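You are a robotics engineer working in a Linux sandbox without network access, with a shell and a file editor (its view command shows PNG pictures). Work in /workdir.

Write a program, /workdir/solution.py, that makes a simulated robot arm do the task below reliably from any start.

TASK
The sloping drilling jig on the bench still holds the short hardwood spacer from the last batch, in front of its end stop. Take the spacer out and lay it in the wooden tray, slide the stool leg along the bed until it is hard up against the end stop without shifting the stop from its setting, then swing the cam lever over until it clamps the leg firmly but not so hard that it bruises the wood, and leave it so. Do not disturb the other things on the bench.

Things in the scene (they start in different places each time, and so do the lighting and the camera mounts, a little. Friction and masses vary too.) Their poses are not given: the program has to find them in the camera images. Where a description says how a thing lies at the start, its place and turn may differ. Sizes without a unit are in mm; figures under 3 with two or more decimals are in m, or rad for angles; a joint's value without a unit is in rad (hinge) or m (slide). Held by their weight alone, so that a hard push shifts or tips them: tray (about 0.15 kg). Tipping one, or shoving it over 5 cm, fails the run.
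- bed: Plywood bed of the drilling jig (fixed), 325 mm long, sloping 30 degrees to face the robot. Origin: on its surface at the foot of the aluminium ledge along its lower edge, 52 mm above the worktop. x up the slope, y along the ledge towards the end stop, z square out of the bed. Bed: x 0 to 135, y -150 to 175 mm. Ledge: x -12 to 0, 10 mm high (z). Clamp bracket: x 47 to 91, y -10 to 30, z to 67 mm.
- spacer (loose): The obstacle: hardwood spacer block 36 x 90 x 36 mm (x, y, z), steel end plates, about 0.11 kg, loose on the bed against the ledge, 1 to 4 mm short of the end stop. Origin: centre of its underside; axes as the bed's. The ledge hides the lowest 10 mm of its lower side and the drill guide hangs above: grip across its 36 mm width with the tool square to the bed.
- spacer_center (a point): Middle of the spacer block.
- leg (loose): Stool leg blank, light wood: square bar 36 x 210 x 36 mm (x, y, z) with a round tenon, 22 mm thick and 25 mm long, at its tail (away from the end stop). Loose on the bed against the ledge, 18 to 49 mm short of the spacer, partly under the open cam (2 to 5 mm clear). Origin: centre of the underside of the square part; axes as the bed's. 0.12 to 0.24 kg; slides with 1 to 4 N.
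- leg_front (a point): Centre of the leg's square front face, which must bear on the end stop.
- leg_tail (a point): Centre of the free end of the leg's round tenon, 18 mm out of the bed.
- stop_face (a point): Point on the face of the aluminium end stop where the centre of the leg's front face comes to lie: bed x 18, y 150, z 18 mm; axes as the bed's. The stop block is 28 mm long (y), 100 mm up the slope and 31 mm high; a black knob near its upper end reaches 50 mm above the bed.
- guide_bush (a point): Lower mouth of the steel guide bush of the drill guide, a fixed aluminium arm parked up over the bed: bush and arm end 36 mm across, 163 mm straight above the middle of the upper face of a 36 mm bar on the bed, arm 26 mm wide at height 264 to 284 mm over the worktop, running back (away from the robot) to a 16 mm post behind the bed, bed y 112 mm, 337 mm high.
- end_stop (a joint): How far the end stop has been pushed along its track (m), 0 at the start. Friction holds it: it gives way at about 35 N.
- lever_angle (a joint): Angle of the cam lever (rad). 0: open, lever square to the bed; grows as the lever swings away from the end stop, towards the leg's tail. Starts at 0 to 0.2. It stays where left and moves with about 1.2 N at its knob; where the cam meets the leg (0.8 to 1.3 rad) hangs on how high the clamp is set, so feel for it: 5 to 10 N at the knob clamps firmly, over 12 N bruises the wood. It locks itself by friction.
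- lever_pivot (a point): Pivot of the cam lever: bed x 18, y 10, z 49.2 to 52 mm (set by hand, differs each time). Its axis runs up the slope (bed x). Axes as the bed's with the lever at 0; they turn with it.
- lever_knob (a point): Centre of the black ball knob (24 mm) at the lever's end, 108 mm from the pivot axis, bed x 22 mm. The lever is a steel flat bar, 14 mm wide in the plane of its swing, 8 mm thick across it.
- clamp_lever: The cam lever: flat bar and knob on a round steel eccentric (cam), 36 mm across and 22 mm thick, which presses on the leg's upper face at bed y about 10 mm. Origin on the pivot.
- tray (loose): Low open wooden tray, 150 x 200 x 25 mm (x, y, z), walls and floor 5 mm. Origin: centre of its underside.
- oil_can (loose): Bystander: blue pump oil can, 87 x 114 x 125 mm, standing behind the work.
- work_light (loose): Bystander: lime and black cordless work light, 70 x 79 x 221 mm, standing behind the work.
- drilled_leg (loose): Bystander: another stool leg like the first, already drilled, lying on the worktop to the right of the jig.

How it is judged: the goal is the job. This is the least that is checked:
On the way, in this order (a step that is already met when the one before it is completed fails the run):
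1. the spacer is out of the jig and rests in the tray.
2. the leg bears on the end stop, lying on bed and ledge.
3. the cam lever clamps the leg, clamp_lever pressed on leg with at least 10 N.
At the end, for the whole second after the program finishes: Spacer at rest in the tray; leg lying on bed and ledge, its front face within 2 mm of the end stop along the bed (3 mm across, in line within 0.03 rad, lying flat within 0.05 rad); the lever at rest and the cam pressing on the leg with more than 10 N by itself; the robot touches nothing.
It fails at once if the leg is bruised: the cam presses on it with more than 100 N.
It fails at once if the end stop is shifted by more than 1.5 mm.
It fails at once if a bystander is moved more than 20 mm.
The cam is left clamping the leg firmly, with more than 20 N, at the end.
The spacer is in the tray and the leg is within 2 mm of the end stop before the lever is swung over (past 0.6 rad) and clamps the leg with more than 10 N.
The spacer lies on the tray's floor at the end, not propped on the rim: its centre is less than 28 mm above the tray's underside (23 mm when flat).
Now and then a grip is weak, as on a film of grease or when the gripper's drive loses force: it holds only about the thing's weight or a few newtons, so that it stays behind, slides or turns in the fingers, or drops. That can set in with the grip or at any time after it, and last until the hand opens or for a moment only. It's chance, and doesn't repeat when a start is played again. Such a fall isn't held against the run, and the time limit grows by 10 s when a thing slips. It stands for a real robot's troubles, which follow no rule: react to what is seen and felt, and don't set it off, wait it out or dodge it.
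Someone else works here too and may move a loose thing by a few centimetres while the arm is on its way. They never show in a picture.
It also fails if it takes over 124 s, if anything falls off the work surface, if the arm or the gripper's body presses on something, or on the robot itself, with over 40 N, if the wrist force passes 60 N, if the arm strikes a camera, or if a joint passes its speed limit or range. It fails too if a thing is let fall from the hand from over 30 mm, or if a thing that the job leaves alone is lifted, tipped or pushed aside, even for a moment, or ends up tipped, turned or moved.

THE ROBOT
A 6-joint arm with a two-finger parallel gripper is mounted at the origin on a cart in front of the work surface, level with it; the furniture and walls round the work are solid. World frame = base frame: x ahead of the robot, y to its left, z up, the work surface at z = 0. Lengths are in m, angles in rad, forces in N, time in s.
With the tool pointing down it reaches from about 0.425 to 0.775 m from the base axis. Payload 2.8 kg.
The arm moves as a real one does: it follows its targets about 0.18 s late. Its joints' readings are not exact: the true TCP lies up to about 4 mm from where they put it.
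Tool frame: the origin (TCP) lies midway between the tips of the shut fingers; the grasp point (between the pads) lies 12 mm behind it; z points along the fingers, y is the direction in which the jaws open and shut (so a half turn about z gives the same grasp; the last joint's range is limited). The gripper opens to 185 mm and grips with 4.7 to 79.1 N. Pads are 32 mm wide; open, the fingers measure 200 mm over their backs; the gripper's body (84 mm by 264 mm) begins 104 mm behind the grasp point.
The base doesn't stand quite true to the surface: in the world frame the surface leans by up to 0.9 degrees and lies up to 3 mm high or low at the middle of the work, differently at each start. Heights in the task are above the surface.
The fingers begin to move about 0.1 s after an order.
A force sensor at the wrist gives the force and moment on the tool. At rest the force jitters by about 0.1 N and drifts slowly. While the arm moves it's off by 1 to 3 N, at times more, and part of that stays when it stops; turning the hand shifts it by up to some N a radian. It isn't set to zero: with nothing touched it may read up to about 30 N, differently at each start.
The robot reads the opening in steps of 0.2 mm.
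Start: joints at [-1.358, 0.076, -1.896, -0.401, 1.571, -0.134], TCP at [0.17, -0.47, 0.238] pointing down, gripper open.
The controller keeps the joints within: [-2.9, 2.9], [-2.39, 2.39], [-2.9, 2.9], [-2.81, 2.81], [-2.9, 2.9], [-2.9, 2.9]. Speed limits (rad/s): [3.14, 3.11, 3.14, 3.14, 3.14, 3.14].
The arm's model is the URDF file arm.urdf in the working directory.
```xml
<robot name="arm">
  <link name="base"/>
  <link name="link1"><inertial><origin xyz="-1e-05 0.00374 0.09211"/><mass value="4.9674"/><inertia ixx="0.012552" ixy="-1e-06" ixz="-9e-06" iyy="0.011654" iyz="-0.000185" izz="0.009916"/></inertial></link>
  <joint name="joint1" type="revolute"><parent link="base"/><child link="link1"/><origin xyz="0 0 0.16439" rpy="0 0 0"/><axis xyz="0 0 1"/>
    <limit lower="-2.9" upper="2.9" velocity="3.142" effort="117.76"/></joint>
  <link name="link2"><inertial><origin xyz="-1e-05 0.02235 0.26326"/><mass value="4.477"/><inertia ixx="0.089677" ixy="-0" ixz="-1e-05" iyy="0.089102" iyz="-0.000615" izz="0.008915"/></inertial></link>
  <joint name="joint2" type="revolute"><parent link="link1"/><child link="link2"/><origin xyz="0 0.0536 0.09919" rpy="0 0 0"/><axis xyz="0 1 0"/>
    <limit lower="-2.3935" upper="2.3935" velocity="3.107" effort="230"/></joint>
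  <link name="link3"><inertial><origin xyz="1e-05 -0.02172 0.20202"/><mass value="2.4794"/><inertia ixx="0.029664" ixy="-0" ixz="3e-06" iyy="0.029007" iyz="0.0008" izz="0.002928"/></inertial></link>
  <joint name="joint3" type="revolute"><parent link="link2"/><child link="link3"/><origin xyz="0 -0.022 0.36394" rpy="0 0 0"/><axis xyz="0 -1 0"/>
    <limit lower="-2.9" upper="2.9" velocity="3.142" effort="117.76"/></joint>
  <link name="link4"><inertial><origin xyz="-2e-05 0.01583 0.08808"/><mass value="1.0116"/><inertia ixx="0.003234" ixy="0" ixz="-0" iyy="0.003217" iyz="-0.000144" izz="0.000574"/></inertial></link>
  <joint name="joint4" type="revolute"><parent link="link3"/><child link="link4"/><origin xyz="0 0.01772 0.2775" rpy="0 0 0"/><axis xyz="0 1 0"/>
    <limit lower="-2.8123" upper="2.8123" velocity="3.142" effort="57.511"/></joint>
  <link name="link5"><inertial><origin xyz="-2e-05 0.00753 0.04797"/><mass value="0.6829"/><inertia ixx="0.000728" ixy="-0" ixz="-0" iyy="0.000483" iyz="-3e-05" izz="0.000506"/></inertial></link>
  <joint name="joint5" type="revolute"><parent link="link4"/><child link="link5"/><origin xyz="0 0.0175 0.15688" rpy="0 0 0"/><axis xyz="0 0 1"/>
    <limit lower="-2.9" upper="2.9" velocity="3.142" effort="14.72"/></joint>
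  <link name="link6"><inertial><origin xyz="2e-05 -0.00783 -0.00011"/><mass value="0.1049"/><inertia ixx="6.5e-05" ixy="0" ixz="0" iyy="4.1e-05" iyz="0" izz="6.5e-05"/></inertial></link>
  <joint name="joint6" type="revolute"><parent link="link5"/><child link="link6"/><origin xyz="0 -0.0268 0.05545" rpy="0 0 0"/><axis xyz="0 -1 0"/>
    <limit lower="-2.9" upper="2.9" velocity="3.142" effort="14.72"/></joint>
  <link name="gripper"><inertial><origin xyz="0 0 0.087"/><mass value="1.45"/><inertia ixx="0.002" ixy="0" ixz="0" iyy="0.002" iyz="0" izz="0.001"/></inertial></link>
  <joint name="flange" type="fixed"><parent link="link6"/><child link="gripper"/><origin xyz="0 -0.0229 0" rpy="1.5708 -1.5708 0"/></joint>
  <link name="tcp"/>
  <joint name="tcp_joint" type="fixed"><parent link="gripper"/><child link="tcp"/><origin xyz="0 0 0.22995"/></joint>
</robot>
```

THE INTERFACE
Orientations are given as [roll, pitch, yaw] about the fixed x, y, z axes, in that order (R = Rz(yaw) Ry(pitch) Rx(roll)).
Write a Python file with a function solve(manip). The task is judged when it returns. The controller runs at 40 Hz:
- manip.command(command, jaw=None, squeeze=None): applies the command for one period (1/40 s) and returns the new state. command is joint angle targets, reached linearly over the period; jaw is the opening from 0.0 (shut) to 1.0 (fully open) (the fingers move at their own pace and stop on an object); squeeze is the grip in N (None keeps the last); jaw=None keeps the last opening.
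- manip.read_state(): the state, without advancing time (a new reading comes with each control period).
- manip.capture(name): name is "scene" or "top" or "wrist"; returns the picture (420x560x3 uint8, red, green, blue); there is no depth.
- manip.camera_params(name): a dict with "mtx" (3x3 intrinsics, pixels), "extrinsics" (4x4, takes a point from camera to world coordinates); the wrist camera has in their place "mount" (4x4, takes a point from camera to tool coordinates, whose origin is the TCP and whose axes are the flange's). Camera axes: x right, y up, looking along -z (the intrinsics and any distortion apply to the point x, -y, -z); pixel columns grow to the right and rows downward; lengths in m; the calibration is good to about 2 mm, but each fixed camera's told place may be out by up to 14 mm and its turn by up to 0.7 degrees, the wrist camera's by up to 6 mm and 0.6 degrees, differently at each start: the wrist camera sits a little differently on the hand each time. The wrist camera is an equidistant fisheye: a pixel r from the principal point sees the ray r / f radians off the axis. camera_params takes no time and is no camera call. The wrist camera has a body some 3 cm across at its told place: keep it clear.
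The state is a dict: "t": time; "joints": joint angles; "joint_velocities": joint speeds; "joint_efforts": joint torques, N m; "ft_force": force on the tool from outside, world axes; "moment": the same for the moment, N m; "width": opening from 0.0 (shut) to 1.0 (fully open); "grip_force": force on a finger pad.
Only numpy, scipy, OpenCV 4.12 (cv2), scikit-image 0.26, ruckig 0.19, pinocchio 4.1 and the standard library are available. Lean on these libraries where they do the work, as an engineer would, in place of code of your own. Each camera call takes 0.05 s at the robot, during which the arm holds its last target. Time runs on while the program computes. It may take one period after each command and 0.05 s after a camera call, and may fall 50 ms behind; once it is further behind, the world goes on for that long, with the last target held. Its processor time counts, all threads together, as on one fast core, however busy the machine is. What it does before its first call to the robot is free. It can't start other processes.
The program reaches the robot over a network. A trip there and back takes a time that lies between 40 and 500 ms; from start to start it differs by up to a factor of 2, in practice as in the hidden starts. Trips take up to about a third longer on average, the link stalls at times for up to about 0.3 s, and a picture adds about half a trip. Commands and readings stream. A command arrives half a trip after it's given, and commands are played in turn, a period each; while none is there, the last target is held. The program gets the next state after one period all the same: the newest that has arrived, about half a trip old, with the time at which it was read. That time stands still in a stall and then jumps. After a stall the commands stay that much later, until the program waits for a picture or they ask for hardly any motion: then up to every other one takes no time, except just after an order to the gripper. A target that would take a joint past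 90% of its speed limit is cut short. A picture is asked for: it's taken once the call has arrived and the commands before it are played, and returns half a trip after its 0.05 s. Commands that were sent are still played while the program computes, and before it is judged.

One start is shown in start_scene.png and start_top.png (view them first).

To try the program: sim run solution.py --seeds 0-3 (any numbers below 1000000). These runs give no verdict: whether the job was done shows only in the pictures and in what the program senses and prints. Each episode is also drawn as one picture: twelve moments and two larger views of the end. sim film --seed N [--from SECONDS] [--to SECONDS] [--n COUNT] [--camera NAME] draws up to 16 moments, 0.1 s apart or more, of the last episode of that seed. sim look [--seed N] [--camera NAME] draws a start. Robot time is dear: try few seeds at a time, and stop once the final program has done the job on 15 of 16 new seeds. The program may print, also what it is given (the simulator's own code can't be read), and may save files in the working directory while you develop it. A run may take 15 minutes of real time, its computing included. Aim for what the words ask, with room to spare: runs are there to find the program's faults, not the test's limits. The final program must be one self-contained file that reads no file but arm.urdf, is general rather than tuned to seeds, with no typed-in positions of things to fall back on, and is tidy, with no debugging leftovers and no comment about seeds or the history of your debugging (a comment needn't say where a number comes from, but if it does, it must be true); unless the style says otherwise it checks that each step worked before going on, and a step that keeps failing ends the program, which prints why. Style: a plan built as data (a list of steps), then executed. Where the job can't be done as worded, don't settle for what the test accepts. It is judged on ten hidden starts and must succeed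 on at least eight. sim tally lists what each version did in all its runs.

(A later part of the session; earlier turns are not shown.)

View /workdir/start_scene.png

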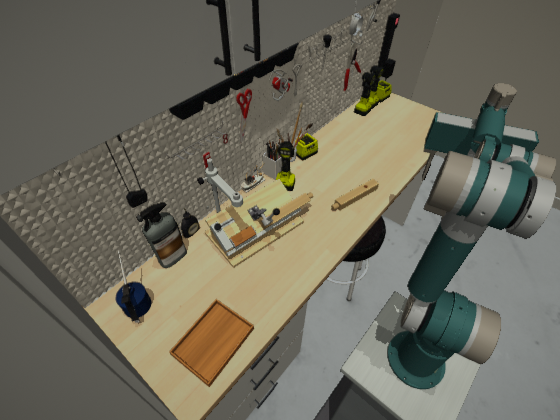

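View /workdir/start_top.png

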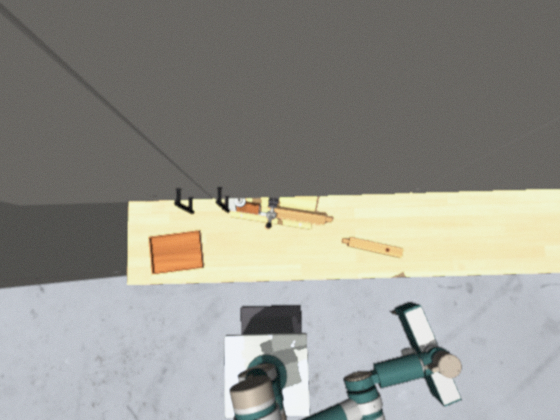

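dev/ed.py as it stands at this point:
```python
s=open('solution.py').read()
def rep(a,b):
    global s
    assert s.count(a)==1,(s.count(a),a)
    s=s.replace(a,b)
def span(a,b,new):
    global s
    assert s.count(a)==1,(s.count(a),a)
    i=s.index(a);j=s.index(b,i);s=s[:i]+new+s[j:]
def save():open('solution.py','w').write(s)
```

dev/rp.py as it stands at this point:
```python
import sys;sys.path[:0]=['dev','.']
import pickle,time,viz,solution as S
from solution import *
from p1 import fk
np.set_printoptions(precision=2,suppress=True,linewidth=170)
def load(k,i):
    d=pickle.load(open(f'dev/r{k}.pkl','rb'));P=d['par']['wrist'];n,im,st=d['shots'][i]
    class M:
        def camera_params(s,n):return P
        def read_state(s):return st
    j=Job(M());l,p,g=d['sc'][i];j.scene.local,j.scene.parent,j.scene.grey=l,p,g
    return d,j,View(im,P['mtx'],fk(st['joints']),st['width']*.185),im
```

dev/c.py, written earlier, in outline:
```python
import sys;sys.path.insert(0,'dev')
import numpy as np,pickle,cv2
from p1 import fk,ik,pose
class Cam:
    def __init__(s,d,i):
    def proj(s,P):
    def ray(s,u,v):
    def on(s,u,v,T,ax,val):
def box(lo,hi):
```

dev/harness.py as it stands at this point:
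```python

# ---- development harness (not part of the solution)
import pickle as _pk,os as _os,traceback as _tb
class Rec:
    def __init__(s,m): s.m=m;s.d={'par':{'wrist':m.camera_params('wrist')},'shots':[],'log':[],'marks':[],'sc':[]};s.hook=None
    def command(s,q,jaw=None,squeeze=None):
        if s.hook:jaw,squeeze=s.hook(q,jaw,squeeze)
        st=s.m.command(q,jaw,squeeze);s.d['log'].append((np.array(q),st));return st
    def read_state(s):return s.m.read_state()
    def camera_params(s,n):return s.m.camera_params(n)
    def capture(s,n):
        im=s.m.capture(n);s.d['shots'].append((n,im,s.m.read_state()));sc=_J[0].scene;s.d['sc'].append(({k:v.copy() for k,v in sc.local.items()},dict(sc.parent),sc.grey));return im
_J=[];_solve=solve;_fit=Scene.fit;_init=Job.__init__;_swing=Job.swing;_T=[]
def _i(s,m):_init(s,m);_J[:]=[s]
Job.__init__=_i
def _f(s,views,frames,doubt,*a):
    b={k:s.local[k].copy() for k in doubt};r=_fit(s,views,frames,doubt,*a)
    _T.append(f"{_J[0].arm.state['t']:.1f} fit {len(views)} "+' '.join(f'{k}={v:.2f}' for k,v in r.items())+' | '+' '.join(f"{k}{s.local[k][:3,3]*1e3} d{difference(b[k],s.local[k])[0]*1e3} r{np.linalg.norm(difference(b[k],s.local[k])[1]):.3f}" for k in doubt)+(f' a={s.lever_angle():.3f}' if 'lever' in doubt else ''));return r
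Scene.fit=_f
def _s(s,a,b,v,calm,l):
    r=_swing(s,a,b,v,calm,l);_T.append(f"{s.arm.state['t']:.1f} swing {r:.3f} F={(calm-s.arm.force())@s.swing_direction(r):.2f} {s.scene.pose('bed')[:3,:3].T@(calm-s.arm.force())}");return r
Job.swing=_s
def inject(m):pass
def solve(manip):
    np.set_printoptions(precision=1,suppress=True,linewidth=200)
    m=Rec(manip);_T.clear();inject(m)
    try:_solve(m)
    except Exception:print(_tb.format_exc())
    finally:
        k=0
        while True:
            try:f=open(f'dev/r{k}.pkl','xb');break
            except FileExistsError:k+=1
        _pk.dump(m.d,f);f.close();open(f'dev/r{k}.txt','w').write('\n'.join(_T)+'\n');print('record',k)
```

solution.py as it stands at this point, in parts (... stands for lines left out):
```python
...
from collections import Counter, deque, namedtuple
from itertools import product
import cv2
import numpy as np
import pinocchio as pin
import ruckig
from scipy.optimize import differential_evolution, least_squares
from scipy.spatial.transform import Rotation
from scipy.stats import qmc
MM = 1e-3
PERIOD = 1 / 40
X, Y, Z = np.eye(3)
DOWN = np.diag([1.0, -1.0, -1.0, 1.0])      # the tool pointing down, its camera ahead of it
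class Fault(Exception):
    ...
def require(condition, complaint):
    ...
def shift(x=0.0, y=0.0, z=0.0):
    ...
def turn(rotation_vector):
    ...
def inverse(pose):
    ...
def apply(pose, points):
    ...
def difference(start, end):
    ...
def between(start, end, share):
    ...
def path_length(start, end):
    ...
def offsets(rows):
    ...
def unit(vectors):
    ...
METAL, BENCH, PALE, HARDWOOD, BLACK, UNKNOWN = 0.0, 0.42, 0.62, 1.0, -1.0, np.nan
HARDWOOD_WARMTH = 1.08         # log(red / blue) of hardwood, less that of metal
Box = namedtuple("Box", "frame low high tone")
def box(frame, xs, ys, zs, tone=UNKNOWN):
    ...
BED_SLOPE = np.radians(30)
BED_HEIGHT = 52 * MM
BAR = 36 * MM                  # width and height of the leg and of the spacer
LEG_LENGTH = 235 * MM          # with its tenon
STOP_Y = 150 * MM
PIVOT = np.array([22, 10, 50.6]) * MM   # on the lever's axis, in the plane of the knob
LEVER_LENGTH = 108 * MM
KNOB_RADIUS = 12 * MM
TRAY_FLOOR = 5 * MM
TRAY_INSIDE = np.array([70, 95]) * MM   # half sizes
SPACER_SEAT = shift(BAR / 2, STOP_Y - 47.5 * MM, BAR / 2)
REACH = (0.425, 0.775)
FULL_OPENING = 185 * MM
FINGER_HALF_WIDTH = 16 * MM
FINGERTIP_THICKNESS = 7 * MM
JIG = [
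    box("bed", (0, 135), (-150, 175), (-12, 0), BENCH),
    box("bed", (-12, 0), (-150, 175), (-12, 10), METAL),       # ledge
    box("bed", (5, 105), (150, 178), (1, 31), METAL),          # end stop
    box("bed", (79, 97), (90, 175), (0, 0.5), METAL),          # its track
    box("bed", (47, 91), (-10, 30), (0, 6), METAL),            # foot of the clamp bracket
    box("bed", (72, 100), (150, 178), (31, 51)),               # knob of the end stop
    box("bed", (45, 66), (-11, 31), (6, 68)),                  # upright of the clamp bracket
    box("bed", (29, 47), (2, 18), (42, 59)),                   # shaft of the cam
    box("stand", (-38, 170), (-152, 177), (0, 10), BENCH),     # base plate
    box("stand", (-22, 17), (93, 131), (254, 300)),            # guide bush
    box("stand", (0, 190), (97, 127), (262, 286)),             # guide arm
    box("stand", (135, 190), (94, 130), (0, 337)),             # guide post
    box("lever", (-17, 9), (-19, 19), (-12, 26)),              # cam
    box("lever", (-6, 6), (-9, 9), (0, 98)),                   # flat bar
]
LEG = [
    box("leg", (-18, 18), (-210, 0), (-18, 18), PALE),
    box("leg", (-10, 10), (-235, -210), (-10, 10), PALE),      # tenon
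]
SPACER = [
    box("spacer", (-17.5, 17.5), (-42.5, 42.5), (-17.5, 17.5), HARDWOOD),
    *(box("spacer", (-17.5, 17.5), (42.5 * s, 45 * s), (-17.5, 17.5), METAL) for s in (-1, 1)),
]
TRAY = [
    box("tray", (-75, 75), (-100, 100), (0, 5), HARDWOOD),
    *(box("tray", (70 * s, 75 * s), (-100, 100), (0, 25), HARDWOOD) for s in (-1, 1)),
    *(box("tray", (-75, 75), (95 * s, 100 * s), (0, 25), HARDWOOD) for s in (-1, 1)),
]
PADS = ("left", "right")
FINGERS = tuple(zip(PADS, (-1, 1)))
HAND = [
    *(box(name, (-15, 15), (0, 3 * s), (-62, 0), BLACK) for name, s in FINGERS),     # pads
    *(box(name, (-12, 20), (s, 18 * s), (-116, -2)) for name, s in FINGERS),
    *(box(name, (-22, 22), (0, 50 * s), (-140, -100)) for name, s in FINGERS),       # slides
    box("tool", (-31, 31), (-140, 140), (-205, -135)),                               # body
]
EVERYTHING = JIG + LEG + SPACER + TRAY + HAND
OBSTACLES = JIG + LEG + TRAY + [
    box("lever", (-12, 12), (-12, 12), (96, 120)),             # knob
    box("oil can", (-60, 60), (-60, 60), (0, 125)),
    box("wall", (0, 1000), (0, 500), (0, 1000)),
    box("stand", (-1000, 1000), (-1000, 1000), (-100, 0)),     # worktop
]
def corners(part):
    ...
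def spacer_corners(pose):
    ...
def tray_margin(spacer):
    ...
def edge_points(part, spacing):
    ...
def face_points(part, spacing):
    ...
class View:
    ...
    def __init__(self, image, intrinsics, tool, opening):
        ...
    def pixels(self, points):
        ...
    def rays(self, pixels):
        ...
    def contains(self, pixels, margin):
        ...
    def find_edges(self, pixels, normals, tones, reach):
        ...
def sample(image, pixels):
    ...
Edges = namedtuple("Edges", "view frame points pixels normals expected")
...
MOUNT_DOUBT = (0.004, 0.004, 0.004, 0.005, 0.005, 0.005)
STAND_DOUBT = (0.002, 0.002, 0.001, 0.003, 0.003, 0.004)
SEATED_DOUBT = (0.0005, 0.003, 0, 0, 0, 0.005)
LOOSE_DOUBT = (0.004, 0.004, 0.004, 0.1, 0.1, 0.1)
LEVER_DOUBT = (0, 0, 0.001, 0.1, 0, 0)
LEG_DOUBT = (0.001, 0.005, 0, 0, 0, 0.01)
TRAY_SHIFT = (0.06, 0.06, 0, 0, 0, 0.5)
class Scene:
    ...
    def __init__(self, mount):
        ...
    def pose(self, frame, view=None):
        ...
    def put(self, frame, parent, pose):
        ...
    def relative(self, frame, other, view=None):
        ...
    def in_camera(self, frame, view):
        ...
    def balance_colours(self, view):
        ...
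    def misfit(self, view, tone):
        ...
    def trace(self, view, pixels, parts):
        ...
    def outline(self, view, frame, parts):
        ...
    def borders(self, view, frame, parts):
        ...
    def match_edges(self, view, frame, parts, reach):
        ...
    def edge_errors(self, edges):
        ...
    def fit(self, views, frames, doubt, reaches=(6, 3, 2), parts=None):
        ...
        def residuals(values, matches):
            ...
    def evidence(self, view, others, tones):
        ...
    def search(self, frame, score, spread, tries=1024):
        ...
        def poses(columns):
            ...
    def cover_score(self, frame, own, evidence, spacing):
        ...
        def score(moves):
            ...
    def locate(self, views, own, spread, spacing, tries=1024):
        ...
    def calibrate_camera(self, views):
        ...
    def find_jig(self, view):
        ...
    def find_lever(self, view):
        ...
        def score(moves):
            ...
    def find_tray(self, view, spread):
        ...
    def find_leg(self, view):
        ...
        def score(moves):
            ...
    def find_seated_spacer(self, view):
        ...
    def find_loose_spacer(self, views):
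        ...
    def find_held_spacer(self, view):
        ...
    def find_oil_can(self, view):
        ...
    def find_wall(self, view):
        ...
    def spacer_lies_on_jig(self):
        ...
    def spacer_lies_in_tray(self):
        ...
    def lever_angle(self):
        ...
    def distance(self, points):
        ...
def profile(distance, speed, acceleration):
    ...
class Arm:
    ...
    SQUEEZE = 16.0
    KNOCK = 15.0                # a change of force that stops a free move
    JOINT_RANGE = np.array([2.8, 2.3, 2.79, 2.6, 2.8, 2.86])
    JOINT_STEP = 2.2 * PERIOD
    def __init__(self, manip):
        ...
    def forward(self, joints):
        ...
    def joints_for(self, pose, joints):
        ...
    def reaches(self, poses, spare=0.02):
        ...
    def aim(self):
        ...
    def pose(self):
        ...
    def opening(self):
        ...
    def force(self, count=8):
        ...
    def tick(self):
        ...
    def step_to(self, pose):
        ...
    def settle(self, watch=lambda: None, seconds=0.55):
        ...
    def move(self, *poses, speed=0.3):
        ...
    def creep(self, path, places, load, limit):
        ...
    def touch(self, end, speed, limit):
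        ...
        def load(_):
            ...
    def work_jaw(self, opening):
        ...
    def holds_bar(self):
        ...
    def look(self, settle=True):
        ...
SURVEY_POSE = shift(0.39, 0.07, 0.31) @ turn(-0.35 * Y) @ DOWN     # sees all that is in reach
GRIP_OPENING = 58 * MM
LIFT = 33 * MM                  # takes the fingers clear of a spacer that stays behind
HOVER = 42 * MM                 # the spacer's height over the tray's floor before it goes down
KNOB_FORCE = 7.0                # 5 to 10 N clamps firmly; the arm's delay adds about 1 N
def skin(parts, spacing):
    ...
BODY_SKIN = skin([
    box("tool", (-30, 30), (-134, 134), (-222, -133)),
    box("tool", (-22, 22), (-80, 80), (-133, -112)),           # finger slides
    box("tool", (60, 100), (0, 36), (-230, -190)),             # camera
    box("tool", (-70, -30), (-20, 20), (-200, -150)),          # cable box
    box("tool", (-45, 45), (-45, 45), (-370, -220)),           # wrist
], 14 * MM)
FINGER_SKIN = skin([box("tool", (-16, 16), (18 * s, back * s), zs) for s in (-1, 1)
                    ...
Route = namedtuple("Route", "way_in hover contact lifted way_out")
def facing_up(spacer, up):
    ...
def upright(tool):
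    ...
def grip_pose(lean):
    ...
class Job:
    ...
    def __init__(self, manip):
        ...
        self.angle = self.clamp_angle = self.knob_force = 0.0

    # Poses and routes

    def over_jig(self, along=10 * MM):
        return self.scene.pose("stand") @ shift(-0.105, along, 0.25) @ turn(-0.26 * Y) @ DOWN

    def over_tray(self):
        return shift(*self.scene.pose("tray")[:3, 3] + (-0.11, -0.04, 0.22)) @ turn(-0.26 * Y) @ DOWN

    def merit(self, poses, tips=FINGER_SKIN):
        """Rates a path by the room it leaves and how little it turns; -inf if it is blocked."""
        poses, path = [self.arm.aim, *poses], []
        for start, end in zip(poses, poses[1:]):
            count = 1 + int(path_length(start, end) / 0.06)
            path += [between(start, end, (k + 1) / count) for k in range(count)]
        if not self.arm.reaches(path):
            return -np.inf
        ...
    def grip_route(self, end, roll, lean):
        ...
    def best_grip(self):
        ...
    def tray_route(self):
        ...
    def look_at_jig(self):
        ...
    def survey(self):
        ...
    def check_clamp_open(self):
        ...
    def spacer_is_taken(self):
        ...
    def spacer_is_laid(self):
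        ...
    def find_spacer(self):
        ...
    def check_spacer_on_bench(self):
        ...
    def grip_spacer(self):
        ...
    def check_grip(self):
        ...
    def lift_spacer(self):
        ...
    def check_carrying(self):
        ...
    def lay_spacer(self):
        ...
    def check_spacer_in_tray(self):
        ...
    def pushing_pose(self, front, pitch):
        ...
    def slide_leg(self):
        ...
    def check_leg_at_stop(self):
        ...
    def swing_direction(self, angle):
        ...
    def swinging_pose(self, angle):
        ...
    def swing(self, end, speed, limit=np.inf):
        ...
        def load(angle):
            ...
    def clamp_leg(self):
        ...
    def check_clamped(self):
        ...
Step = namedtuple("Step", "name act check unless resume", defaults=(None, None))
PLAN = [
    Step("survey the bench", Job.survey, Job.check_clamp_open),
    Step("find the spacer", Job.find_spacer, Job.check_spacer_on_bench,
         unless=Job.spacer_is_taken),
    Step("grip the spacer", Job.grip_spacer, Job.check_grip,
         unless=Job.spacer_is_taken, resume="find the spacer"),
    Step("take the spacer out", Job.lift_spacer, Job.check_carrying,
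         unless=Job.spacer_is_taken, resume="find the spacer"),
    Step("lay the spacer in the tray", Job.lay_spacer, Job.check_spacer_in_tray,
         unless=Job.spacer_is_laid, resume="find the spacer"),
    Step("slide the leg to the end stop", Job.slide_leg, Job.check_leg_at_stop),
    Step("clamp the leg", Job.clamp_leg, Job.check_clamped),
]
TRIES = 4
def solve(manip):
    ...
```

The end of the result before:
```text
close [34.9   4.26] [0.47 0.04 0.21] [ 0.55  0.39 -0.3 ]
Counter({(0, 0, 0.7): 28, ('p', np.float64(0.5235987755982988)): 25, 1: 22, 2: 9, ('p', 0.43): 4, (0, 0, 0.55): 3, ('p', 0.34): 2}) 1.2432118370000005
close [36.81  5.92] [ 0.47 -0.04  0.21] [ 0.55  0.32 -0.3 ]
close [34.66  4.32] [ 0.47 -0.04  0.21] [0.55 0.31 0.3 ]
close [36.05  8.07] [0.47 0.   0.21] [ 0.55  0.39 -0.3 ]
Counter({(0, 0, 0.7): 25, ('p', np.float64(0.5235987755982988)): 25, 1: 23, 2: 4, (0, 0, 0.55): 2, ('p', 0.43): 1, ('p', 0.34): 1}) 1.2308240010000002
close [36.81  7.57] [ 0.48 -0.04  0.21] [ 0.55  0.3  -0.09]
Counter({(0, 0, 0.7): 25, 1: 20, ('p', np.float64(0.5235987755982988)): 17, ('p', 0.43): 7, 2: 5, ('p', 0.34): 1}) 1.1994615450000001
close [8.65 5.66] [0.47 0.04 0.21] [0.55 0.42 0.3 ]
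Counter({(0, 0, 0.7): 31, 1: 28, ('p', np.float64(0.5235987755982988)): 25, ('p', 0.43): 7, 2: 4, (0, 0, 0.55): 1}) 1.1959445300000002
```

```bash
cd /workdir; python - <<'E'
import sys;sys.path[:0]=['dev']
from ed import *
span('    def over_tray','    def merit','''    def over_tray(self):
        """Looks into the tray from no further ahead than over_jig, which is clear of the guide."""
        x, y, _ = self.scene.pose("tray")[:3, 3]
        return shift(min(x - 0.11, self.over_jig()[0, 3]), y - 0.04, 0.22) @ turn(-0.26 * Y) @ DOWN

''')
save()
E
for i in 2 4; do OMP_NUM_THREADS=1 python dev/t5.py $i > dev/o$i.txt 2>&1 & done; wait; cat dev/o[24].txt; cat solution.py dev/harness.py > dev/run.py; sim run dev/run.py --seeds 3-6
```

```text
Counter({(0, 0, 0.7): 25, ('p', np.float64(0.5235987755982988)): 25, 1: 23, 2: 4, (0, 0, 0.55): 2, ('p', 0.43): 1, ('p', 0.34): 1}) 1.2416248319999994
close [ 8.65 31.44] [0.47 0.04 0.21] [0.55 0.42 0.3 ]
Counter({(0, 0, 0.7): 31, 1: 28, ('p', np.float64(0.5235987755982988)): 25, ('p', 0.43): 7, 2: 4, (0, 0, 0.55): 1}) 1.2053906100000003
seed 3: ran (61.86 s, 1.97 s of it while the program computed)
  peaks (forces smoothed over 0.04 s; joint_speed as a share of its limit): {'wrist_N': 9.46, 'joint_speed': 0.66}; upsets: ['tray was moved 25 mm at 7.1 s']
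  printed:
      4.3 s  done: survey the bench
      4.3 s  done: find the spacer
     13.7 s  done: grip the spacer
     17.0 s  done: take the spacer out
     35.4 s  done: lay the spacer in the tray
     57.7 s  done: slide the leg to the end stop
    Traceback (most recent call last):
      File "/workdir/dev/run.py", line 1181, in solve
        try:_solve(m)
            ~~~~~~^^^
      File "/workdir/dev/run.py", line 1143, in solve
        step.act(job)
        ~~~~~~~~^^^^^
      File "/workdir/dev/run.py", line 1096, in clamp_leg
        self.swing(0.72, 0.45, 6)
        ~~~~~~~~~~^^^^^^^^^^^^^^^
    TypeError: _s() missing 2 required positional arguments: 'calm' and 'l'
    
    record 6
seed 4: ran (53.81 s, 1.36 s of it while the program computed)
  peaks (forces smoothed over 0.04 s; joint_speed as a share of its limit): {'wrist_N': 11.54, 'joint_speed': 0.66}
  printed:
      3.9 s  done: survey the bench
      3.9 s  done: find the spacer
     12.4 s  done: grip the spacer
     15.3 s  done: take the spacer out
     29.2 s  done: lay the spacer in the tray
     50.1 s  done: slide the leg to the end stop
    Traceback (most recent call last):
      File "/workdir/dev/run.py", line 1181, in solve
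        try:_solve(m)
            ~~~~~~^^^
      File "/workdir/dev/run.py", line 1143, in solve
        step.act(job)
        ~~~~~~~~^^^^^
      File "/workdir/dev/run.py", line 1096, in clamp_leg
        self.swing(0.72, 0.45, 6)
        ~~~~~~~~~~^^^^^^^^^^^^^^^
    TypeError: _s() missing 2 required positional arguments: 'calm' and 'l'
    
    record 3
seed 5: ran (57.29 s, 1.36 s of it while the program computed)
  peaks (forces smoothed over 0.04 s; joint_speed as a share of its limit): {'wrist_N': 11.72, 'joint_speed': 0.67}
  printed:
      4.3 s  done: survey the bench
      4.3 s  done: find the spacer
     13.3 s  done: grip the spacer
     16.4 s  done: take the spacer out
     31.0 s  done: lay the spacer in the tray
     53.1 s  done: slide the leg to the end stop
    Traceback (most recent call last):
      File "/workdir/dev/run.py", line 1181, in solve
        try:_solve(m)
            ~~~~~~^^^
      File "/workdir/dev/run.py", line 1143, in solve
        step.act(job)
        ~~~~~~~~^^^^^
      File "/workdir/dev/run.py", line 1096, in clamp_leg
        self.swing(0.72, 0.45, 6)
        ~~~~~~~~~~^^^^^^^^^^^^^^^
    TypeError: _s() missing 2 required positional arguments: 'calm' and 'l'
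    
    record 5
seed 6: ran (57.13 s, 1.27 s of it while the program computed)
  peaks (forces smoothed over 0.04 s; joint_speed as a share of its limit): {'wrist_N': 11.3, 'joint_speed': 0.63}
  printed:
      4.5 s  done: survey the bench
      4.5 s  done: find the spacer
     13.4 s  done: grip the spacer
     16.7 s  done: take the spacer out
     30.9 s  done: lay the spacer in the tray
     53.1 s  done: slide the leg to the end stop
    Traceback (most recent call last):
      File "/workdir/dev/run.py", line 1181, in solve
        try:_solve(m)
            ~~~~~~^^^
      File "/workdir/dev/run.py", line 1143, in solve
        step.act(job)
        ~~~~~~~~^^^^^
      File "/workdir/dev/run.py", line 1096, in clamp_leg
        self.swing(0.72, 0.45, 6)
        ~~~~~~~~~~^^^^^^^^^^^^^^^
    TypeError: _s() missing 2 required positional arguments: 'calm' and 'l'
    
    record 4
seed 3 drawn, picture: /workdir/pics/film_16_3.png
seed 4 drawn, picture: /workdir/pics/film_16_4.png
seed 5 drawn, picture: /workdir/pics/film_16_5.png
seed 6 drawn, picture: /workdir/pics/film_16_6.png
4 run
```

```bash
cd /workdir; python - <<'E'
t=open('dev/harness.py').read()
a=t.index("def _s(");b=t.index("Job.swing=_s")
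t=t[:a]+'''def _s(s,*a):
    _swing(s,*a);_T.append(f"{s.arm.state['t']:.1f} swing {s.angle:.3f} peak={s.knob_force:.2f} F={(s.calm-s.arm.force())@s.swing_direction(s.angle):.2f} {s.scene.pose('bed')[:3,:3].T@(s.calm-s.arm.force())}")
'''+t[b:]
open('dev/harness.py','w').write(t)
E
cat > dev/mk.sh <<'E'
# usage: mk.sh name distance ticks : drop the spacer once the tool is that far from the grip
cat solution.py dev/harness.py > dev/$1.py
cat >> dev/$1.py <<F
def inject(m):
    n=[0,False]
    def hook(q,jaw,sq):
        j=_J[0]
        if j.route is not None and jaw==0 and j.arm.holds_bar() and j.scene.parent['spacer']=='tool' and np.linalg.norm(j.arm.forward(q)[:3,3]-j.route.contact[:3,3])>$2:n[1]=True
        if n[1] and n[0]<$3:n[0]+=1;return .041/.185,sq
        return jaw,sq
    m.hook=hook
F
E
bash dev/mk.sh dropA 0.0001 30; cat >> dev/dropA.py <<'E'
_s0=_solve
def _solve(m):
    global KNOB_FORCE
    _s0(m);j=_J[0];j.angle=j.clamp_angle-.1;j.arm.move(shift(z=.03)@j.swinging_pose(j.angle));j.arm.move(j.swinging_pose(j.angle),speed=.08);j.arm.settle();j.calm=j.arm.force();j.knob_force=0;j.swing(j.angle+.12,.016,3)
E
bash dev/mk.sh dropB 0.06 14; bash dev/mk.sh dropC 0.12 14; bash dev/mk.sh dropD 0.19 14
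sim run dev/dropA.py --seeds 3 > dev/o1.txt; sim run dev/dropB.py --seeds 4 > dev/o2.txt; sim run dev/dropC.py --seeds 5 > dev/o3.txt; sim run dev/dropD.py --seeds 6 > dev/o4.txt; cat dev/o[1-4].txt
```

```text
seed 3: ran (108.67 s, 2.05 s of it while the program computed)
  peaks (forces smoothed over 0.04 s; joint_speed as a share of its limit): {'wrist_N': 9.64, 'joint_speed': 0.66}; upsets: ['tray was moved 25 mm at 7.0 s']
  printed:
      4.3 s  done: survey the bench
      4.3 s  done: find the spacer
     13.6 s  done: grip the spacer
     16.2 s  could not take the spacer out: the spacer slipped out of the fingers
     19.8 s  done: find the spacer
     27.5 s  done: grip the spacer
     30.8 s  done: take the spacer out
     49.0 s  done: lay the spacer in the tray
     71.8 s  done: slide the leg to the end stop
     97.9 s  done: clamp the leg
    The leg is clamped, with 8.8 N at the knob.
    record 7
seed 3 drawn, picture: /workdir/pics/film_17_3.png
1 run
seed 4: ran (49.47 s, 6.02 s of it while the program computed)
  peaks (forces smoothed over 0.04 s; joint_speed as a share of its limit): {'wrist_N': 6.83, 'joint_speed': 0.61}
  printed:
      3.9 s  done: survey the bench
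      3.9 s  done: find the spacer
     12.4 s  done: grip the spacer
     15.2 s  done: take the spacer out
     17.6 s  could not lay the spacer in the tray: the spacer slipped out of the fingers
     26.9 s  could not find the spacer: what looks like the spacer is not on the bench
     33.5 s  could not find the spacer: what looks like the spacer is not on the bench
     40.0 s  could not find the spacer: what looks like the spacer is not on the bench
     46.8 s  could not find the spacer: what looks like the spacer is not on the bench
    Stopping after 4 tries to find the spacer.
    record 8
seed 4 drawn, picture: /workdir/pics/film_18_4.png
1 run
seed 5: ran (93.76 s, 8.43 s of it while the program computed)
  peaks (forces smoothed over 0.04 s; joint_speed as a share of its limit): {'wrist_N': 9.94, 'joint_speed': 0.65}
  printed:
      4.3 s  done: survey the bench
      4.3 s  done: find the spacer
     13.5 s  done: grip the spacer
     16.6 s  done: take the spacer out
     18.7 s  could not lay the spacer in the tray: the spacer slipped out of the fingers
     28.7 s  done: find the spacer
     38.3 s  done: grip the spacer
     41.3 s  done: take the spacer out
     53.7 s  could not lay the spacer in the tray: the spacer is not seen lying in the tray
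     63.4 s  could not find the spacer: the spacer is not in sight
     72.5 s  could not find the spacer: the spacer is not in sight
     81.9 s  could not find the spacer: the spacer is not in sight
     90.9 s  could not find the spacer: the spacer is not in sight
    Stopping after 4 tries to find the spacer.
    record 9
seed 5 drawn, picture: /workdir/pics/film_19_5.png
1 run
seed 6: ran (60.64 s, 5.79 s of it while the program computed)
  peaks (forces smoothed over 0.04 s; joint_speed as a share of its limit): {'wrist_N': 2.69, 'joint_speed': 0.63}
  printed:
      4.5 s  done: survey the bench
      4.5 s  done: find the spacer
     13.5 s  done: grip the spacer
     16.8 s  done: take the spacer out
     20.1 s  could not lay the spacer in the tray: the spacer slipped out of the fingers
     30.2 s  could not find the spacer: the spacer is not in sight
     39.5 s  could not find the spacer: the spacer is not in sight
     48.9 s  could not find the spacer: the spacer is not in sight
     58.0 s  could not find the spacer: the spacer is not in sight
    Stopping after 4 tries to find the spacer.
    record 10
seed 6 drawn, picture: /workdir/pics/film_20_6.png
1 run
```

```bash
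cd /workdir; tail -n 9 dev/r7.txt; for k in 8 9 10; do echo; sed -n '10,34p' dev/r$k.txt; done; cat > dev/sh.py <<'E'
from rp import *
O=[]
for a in sys.argv[1:]:
    k,i=map(int,a.split(':'));d,j,v,im=load(k,i)
    if i+1<len(d['shots']):j=load(k,i+1)[1]
    o=cv2.resize(im[:350,:,::-1],None,fx=1.2,fy=1.2);sc=j.scene
    import c
    for e in c.box([-18,-45,-18],[18,45,18]):cv2.polylines(o,[(v.pixels(apply(sc.in_camera('spacer',v),e/1e3))*1.2).astype(np.int32)],False,(0,255,0))
    O.append(o)
while len(O)%3:O.append(O[0]*0)
cv2.imwrite('dev/a.png',np.vstack([np.hstack(O[i:i+3]) for i in range(0,len(O),3)]))
E
python dev/sh.py 8:4 8:5 8:6 9:5 9:6 9:10 10:4 10:5 10:6
```

View /workdir/dev/a.png

```text
71.8 fit 1 bed=0.85 lever=0.85 leg=0.62 | stand[486.3  23.3  -4.5] d[ 0.3  0.1 -0.1] r0.002 lever[22.   9.9 51.1] d[ 0.  -0.1  0.5] r0.034 leg[ 17.5 149.7  18. ] d[-0.2 -0.   0. ] r0.000 a=0.200
76.6 swing 0.720 peak=1.24 F=0.82 [ 0.1 -1.1 -0. ]
77.9 swing 0.690 peak=1.24 F=-0.03 [ 0.1  0.1 -0.1]
90.2 swing 1.255 peak=6.25 F=5.15 [ 2.  -1.7 -4.9]
92.5 swing 1.279 peak=8.92 F=7.74 [ 3.4 -2.2 -7.4]
94.4 swing 1.219 peak=8.92 F=0.15 [-0.  -0.1 -0.1]
97.9 fit 1 leg=0.62 | leg[ 17.8 149.4  18. ] d[-0.2 -0.5  0. ] r0.003
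97.9 fit 1 bed=0.90 lever=1.00 leg=0.65 | stand[486.3  23.2  -4.4] d[-0. -0.  0.] r0.001 lever[22.   9.6 50.7] d[ 0.  -0.4  0.1] r0.015 leg[ 17.8 149.4  18. ] d[-0.  0.  0.] r0.001 a=1.243
107.0 swing 1.267 peak=5.62 F=5.48 [ 1.3 -1.5 -5.3]

20.4 fit 1 spacer=0.00 | spacer[18.  52.5 18. ] d[0. 0. 0.] r0.000
26.9 fit 1 tray=0.91 | tray[-111.4  376.2   -3.3] d[ 0.7  0.7 -2. ] r0.003
26.9 fit 2 spacer=0.71 | spacer[-139.2  103.3    2. ] d[0.7 0.  0.5] r0.039
26.9 fit 1 spacer=0.08 | spacer[18.3 52.5 18. ] d[ 0.3 -0.   0. ] r0.000
33.5 fit 1 tray=0.87 | tray[-111.2  376.4   -3.9] d[-0.1  0.3 -0.6] r0.004
33.5 fit 2 spacer=0.66 | spacer[-138.9  102.8    0.3] d[-0.2  0.2  0.2] r0.013
33.5 fit 1 spacer=0.04 | spacer[18.2 52.5 18. ] d[ 0.2 -0.   0. ] r0.000
40.0 fit 1 tray=0.86 | tray[-111.2  376.3   -4. ] d[-0.4  0.1 -0.1] r0.001
40.0 fit 2 spacer=0.73 | spacer[-139.9  103.3    3.7] d[ 0.2 -0.4  0.4] r0.029
40.0 fit 1 spacer=0.04 | spacer[18.2 52.6 18. ] d[ 0.2 -0.   0. ] r0.000
46.8 fit 1 tray=0.89 | tray[-111.1  376.4   -4.2] d[-0.5  0.2 -0.2] r0.002
46.8 fit 2 spacer=0.67 | spacer[-139.5  103.3    2.7] d[ 0.6 -0.   0.5] r0.044

22.0 fit 1 spacer=0.00 | spacer[18.  52.5 18. ] d[0. 0. 0.] r0.000
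28.7 fit 1 tray=0.92 | tray[-31.5 418.4   2.4] d[-1.1 -0.4  0.8] r0.001
28.7 fit 2 spacer=0.79 | spacer[ 11.6 223.   19.1] d[ 0.3 -0.5 -4.2] r0.073
34.6 fit 3 spacer=0.81 | spacer[ 11.5 223.8  19.6] d[-0.2  0.8  0.5] r0.026
34.6 fit 1 spacer=0.79 | spacer[ 11.2 224.   19.7] d[-0.3  0.2  0.2] r0.000
40.5 fit 1 spacer=0.75 | spacer[-5.7 -0.   0.7] d[-2.6 -0.   0.3] r0.001
45.4 fit 1 tray=0.88 | tray[-31.8 419.1   3.1] d[-1.9  3.5  0.7] r0.009
45.4 fit 1 spacer=0.92 | spacer[-6.4 -0.   1.1] d[-0.6 -0.   0.4] r0.001
53.7 fit 1 tray=0.86 | tray[-31.5 418.5   2.7] d[ 0.4  0.3 -0.4] r0.009
53.7 fit 1 spacer=0.94 | spacer[ -1.4 -39.2  29.7] d[-3.1  0.3 -0.1] r0.012
56.8 fit 1 spacer=0.00 | spacer[18.  52.5 18. ] d[0. 0. 0.] r0.000
63.4 fit 1 tray=0.87 | tray[-31.6 418.4   2.5] d[ 0.4  0.2 -0.1] r0.014
63.4 fit 2 spacer=0.00 | spacer[-196.   429.4   32.8] d[0. 0. 0.] r0.000
66.3 fit 1 spacer=0.00 | spacer[18.  52.5 18. ] d[0. 0. 0.] r0.000
72.5 fit 1 tray=0.90 | tray[-31.6 418.4   2.5] d[ 0.2  0.3 -0. ] r0.017
72.5 fit 2 spacer=0.00 | spacer[-196.4  431.7   39.4] d[0. 0. 0.] r0.000
75.5 fit 1 spacer=0.00 | spacer[18.  52.5 18. ] d[0. 0. 0.] r0.000
81.9 fit 1 tray=0.90 | tray[-31.5 418.4   2.5] d[ 0.3  0.  -0.1] r0.014
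81.9 fit 2 spacer=0.00 | spacer[-195.1  429.1   33.6] d[0. 0. 0.] r0.000
84.8 fit 1 spacer=0.00 | spacer[18.  52.5 18. ] d[0. 0. 0.] r0.000
90.9 fit 1 tray=0.88 | tray[-31.5 418.5   2.4] d[ 0.2  0.  -0. ] r0.016
90.9 fit 2 spacer=0.00 | spacer[-196.2  432.    39.4] d[0. 0. 0.] r0.000

23.6 fit 1 spacer=0.19 | spacer[18.2 52.5 18. ] d[ 0.2 -0.   0. ] r0.000
30.2 fit 1 tray=0.94 | tray[-65.7 319.9  -0.8] d[ 0.4 -0.1 -1. ] r0.006
30.2 fit 2 spacer=0.00 | spacer[-222.1  475.9   39.5] d[0. 0. 0.] r0.000
33.3 fit 1 spacer=0.00 | spacer[18.  52.5 18. ] d[0. 0. 0.] r0.000
39.5 fit 1 tray=0.91 | tray[-65.6 319.9  -1.1] d[-0.4 -0.1 -0.3] r0.005
39.5 fit 2 spacer=0.00 | spacer[-222.   475.5   39.5] d[0. 0. 0.] r0.000
42.6 fit 1 spacer=0.00 | spacer[18.  52.5 18. ] d[0. 0. 0.] r0.000
48.9 fit 1 tray=0.87 | tray[-65.6 319.9  -1.1] d[-0.2 -0.1 -0. ] r0.001
48.9 fit 2 spacer=0.00 | spacer[-222.4  475.1   40. ] d[0. 0. 0.] r0.000
51.9 fit 1 spacer=0.00 | spacer[18.  52.5 18. ] d[0. 0. 0.] r0.000
58.0 fit 1 tray=0.94 | tray[-65.5 319.9  -1.3] d[-0.2 -1.1 -0.1] r0.003
58.0 fit 2 spacer=0.00 | spacer[-222.   475.6   39.2] d[0. 0. 0.] r0.000
```

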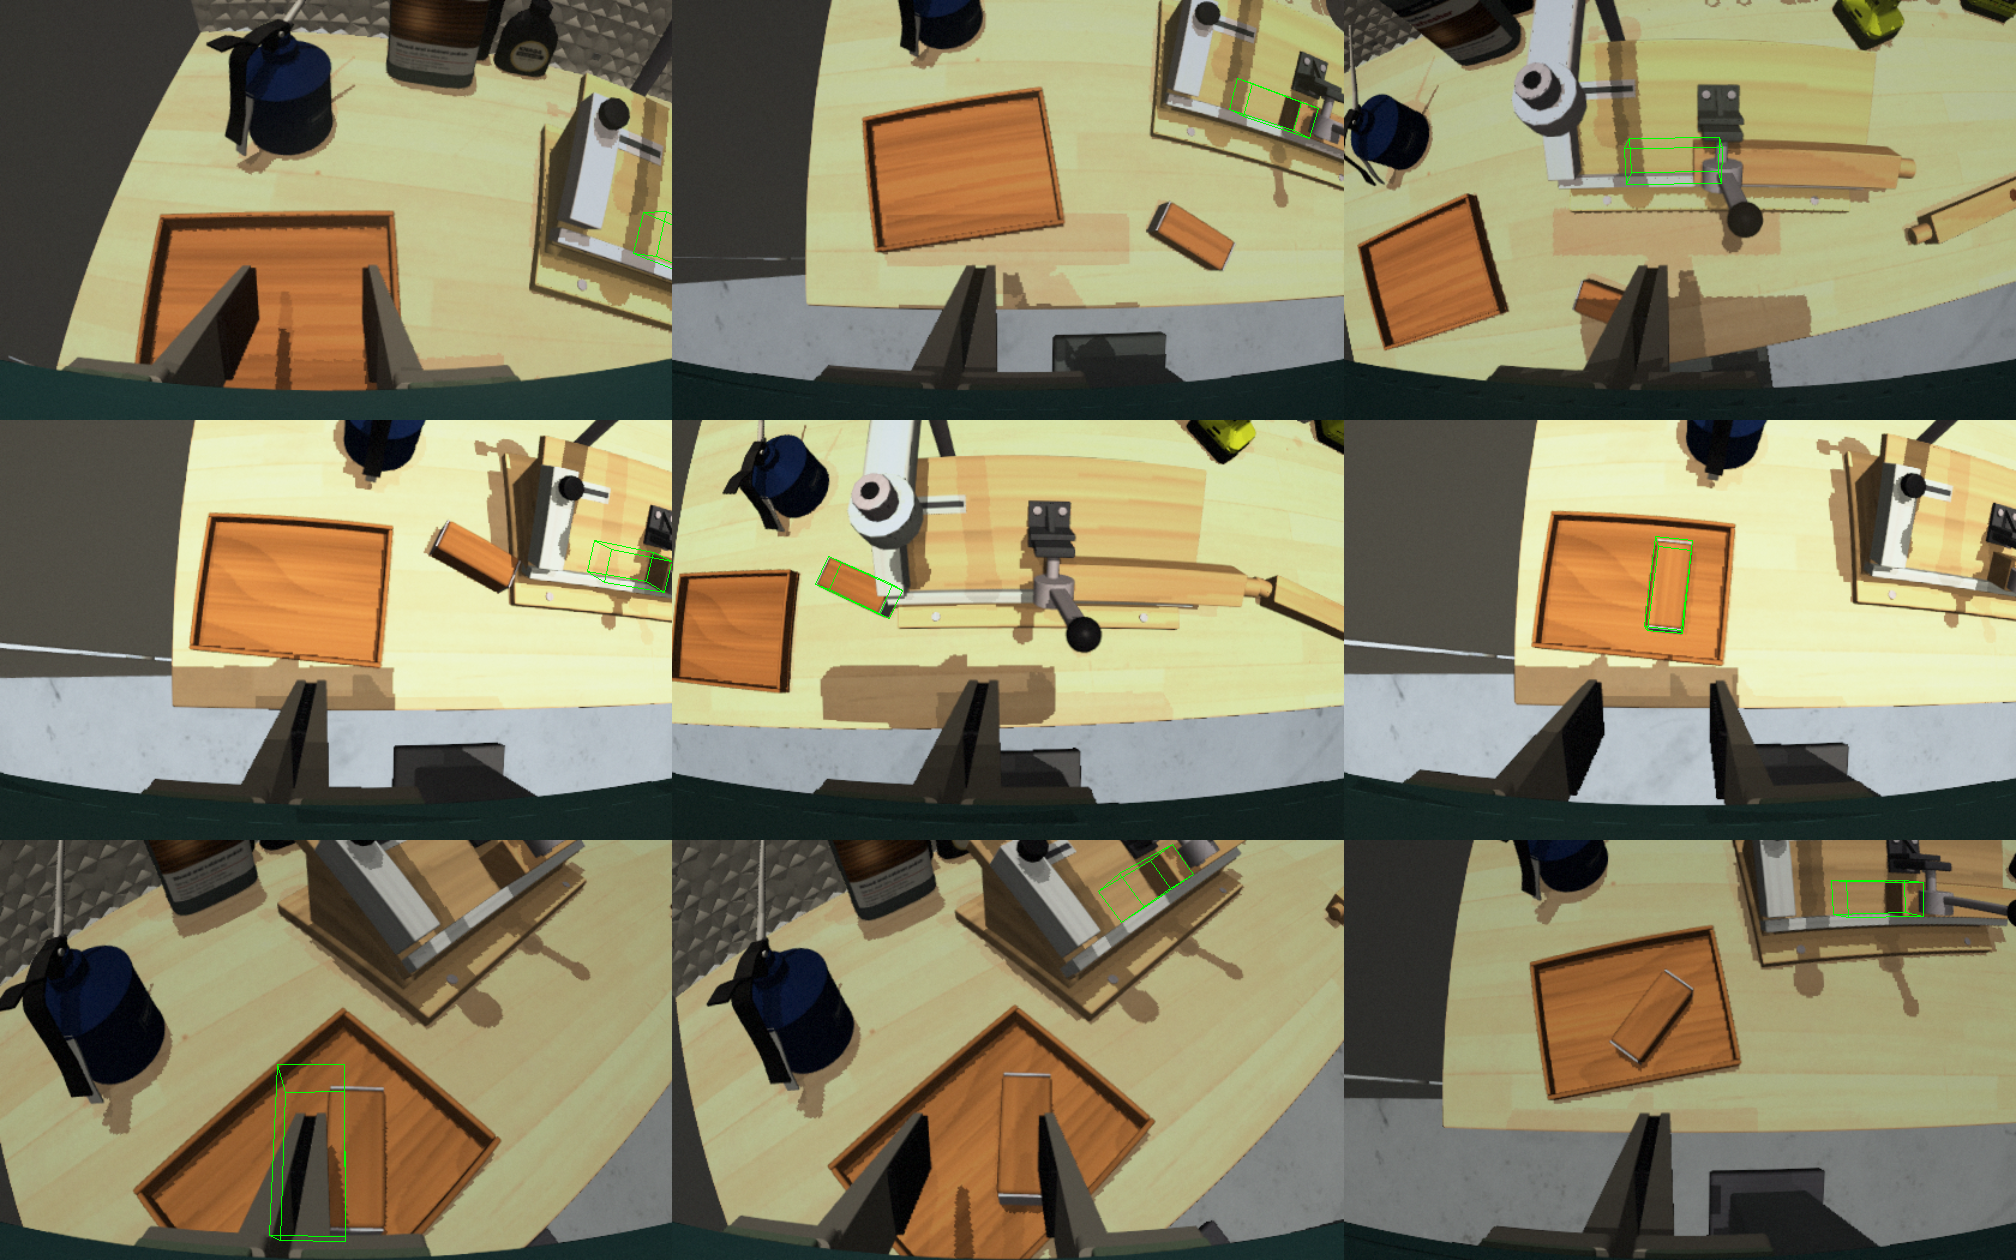

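```bash
cd /workdir; python - <<'E'
import sys;sys.path[:0]=['dev']
from rp import *
d,j,v,im=load(7,-1);B=inverse(j.scene.pose('bed'));A=np.arange(.6,1.5,.001);P=np.array([j.swinging_pose(a)[:3,3] for a in A])
f0=np.mean([s['ft_force'] for c,s in d['log'] if 94.2<s['t']<94.4],0)
for c,s in d['log'][::5]:
    if 88.3<s['t']<94 or 103<s['t']<108:
        a=A[np.linalg.norm(P-fk(s['joints'])[:3,3],axis=1).argmin()];print(round(s['t'],2),round(a,3),round((f0-s['ft_force'])@j.swing_direction(a),2),end=' | ')
print()
d,j,v,im=load(9,10)
for c,s in d['log'][::6]:
    if 45<s['t']<51:print(round(s['t'],2),fk(c)[2,3].round(4),fk(s['joints'])[2,3].round(4),s['ft_force'],round(s['width']*185,1))
E
```

```text
88.33 1.169 0.9 | 88.35 1.17 0.65 | 88.53 1.179 0.76 | 88.66 1.185 1.1 | 88.85 1.195 1.48 | 88.97 1.201 2.09 | 89.08 1.206 2.25 | 89.22 1.213 2.76 | 89.34 1.219 2.98 | 89.38 1.221 3.17 | 89.51 1.228 3.7 | 89.7 1.237 4.05 | 89.83 1.244 5.06 | 89.92 1.249 6.16 | 90.09 1.254 4.47 | 90.21 1.255 4.68 | 90.33 1.255 4.76 | 90.47 1.255 4.91 | 90.59 1.255 4.64 | 90.69 1.255 4.74 | 90.81 1.255 4.8 | 90.96 1.256 5.01 | 91.1 1.258 5.33 | 91.22 1.26 5.71 | 91.34 1.262 6.39 | 91.4 1.263 6.63 | 91.47 1.265 6.87 | 91.62 1.267 7.16 | 91.82 1.27 7.95 | 91.89 1.271 8.27 | 92.02 1.272 8.5 | 92.19 1.274 7.54 | 92.28 1.276 7.22 | 92.38 1.278 7.6 | 92.51 1.279 7.6 | 92.7 1.279 7.7 | 92.73 1.279 7.77 | 92.92 1.279 7.78 | 93.08 1.279 7.83 | 93.22 1.279 7.79 | 93.35 1.279 7.82 | 93.41 1.279 7.68 | 93.56 1.269 1.86 | 93.68 1.248 -0.09 | 93.85 1.227 0.03 | 93.87 1.226 -0.12 | 103.18 1.212 -0.04 | 103.31 1.214 -0.0 | 103.41 1.216 0.02 | 103.52 1.217 -0.08 | 103.68 1.22 0.03 | 103.74 1.221 0.09 | 103.85 1.222 -0.03 | 104.06 1.226 0.15 | 104.17 1.227 -0.03 | 104.29 1.229 0.08 | 104.41 1.231 -0.07 | 104.42 1.232 -0.06 | 104.55 1.234 0.1 | 104.79 1.237 0.05 | 104.91 1.239 -0.03 | 104.95 1.24 0.02 | 105.08 1.242 -0.15 | 105.28 1.245 -0.16 | 105.41 1.247 0.02 | 105.55 1.249 -0.03 | 105.64 1.251 -0.14 | 105.81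 1.253 0.07 | 105.92 1.255 1.35 | 106.0 1.256 2.36 | 106.17 1.259 3.09 | 106.25 1.26 3.42 | 106.38 1.262 3.91 | 106.53 1.265 4.33 | 106.67 1.267 4.79 | 106.8 1.269 5.4 | 106.93 1.271 5.7 | 
45.59 0.0671 0.0678 [  3.06 -17.83  -4.48] 36.0
45.8 0.065 0.0677 [  3.11 -17.81  -4.47] 36.0
45.93 0.0629 0.0678 [  3.08 -17.75  -4.56] 36.0
46.07 0.0608 0.0677 [  2.99 -17.74  -4.48] 36.0
46.22 0.0587 0.0667 [  3.37 -17.87  -4.15] 36.0
46.4 0.0567 0.0647 [  2.81 -17.83  -4.24] 36.0
46.56 0.0546 0.0625 [  3.34 -17.63  -3.98] 36.0
46.68 0.0525 0.0606 [  2.69 -17.94  -4.18] 36.0
46.8 0.0504 0.059 [  3.14 -17.81  -4.29] 36.0
46.98 0.0483 0.0565 [  2.98 -17.96  -4.54] 36.0
47.12 0.0463 0.0545 [  2.84 -17.85  -4.55] 36.0
47.29 0.0442 0.0521 [  2.93 -17.66  -4.7 ] 36.0
47.46 0.0421 0.0499 [  3.29 -17.68  -4.59] 36.0
47.54 0.04 0.0488 [  3.03 -17.6   -4.2 ] 36.0
47.76 0.0379 0.0457 [  3.15 -17.93  -4.46] 36.0
47.88 0.0359 0.0439 [  3.21 -18.    -4.63] 36.0
48.06 0.0338 0.0413 [  3.39 -17.73  -4.38] 36.0
48.19 0.032 0.0393 [  2.65 -18.13  -4.62] 36.0
48.32 0.032 0.0381 [  2.91 -18.02  -4.11] 36.0
48.48 0.032 0.036 [  2.71 -17.93  -4.56] 36.0
48.63 0.032 0.0348 [  1.4  -18.38   1.04] 36.0
48.76 0.032 0.0345 [  0.55 -18.49   5.11] 36.0
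48.92 0.032 0.0344 [ -0.18 -18.63   5.58] 36.0
49.03 0.0327 0.0343 [ -0.09 -17.85   5.65] 36.0
49.22 0.0344 0.0343 [ -0.15 -17.82   5.75] 36.0
49.41 0.0344 0.0343 [ -0.13 -17.83   5.81] 36.0
49.55 0.0344 0.0343 [ -0.02 -18.02   4.99] 36.0
49.69 0.0344 0.0344 [  1.37 -18.29   1.6 ] 36.0
49.81 0.0344 0.0343 [  3.11 -17.94  -2.26] 41.2
49.89 0.0344 0.0343 [  2.68 -17.9   -3.75] 53.6
50.14 0.0344 0.0343 [  2.87 -18.02  -3.41] 57.9
50.29 0.0362 0.0343 [  2.9  -18.02  -3.29] 57.9
50.39 0.05 0.0343 [  2.77 -18.08  -3.26] 57.9
50.49 0.0679 0.0343 [  2.84 -18.09  -3.31] 57.9
50.75 0.0743 0.0343 [  2.83 -18.    -3.35] 57.9
50.86 0.0751 0.0356 [  3.16 -18.18  -4.21] 57.9
```

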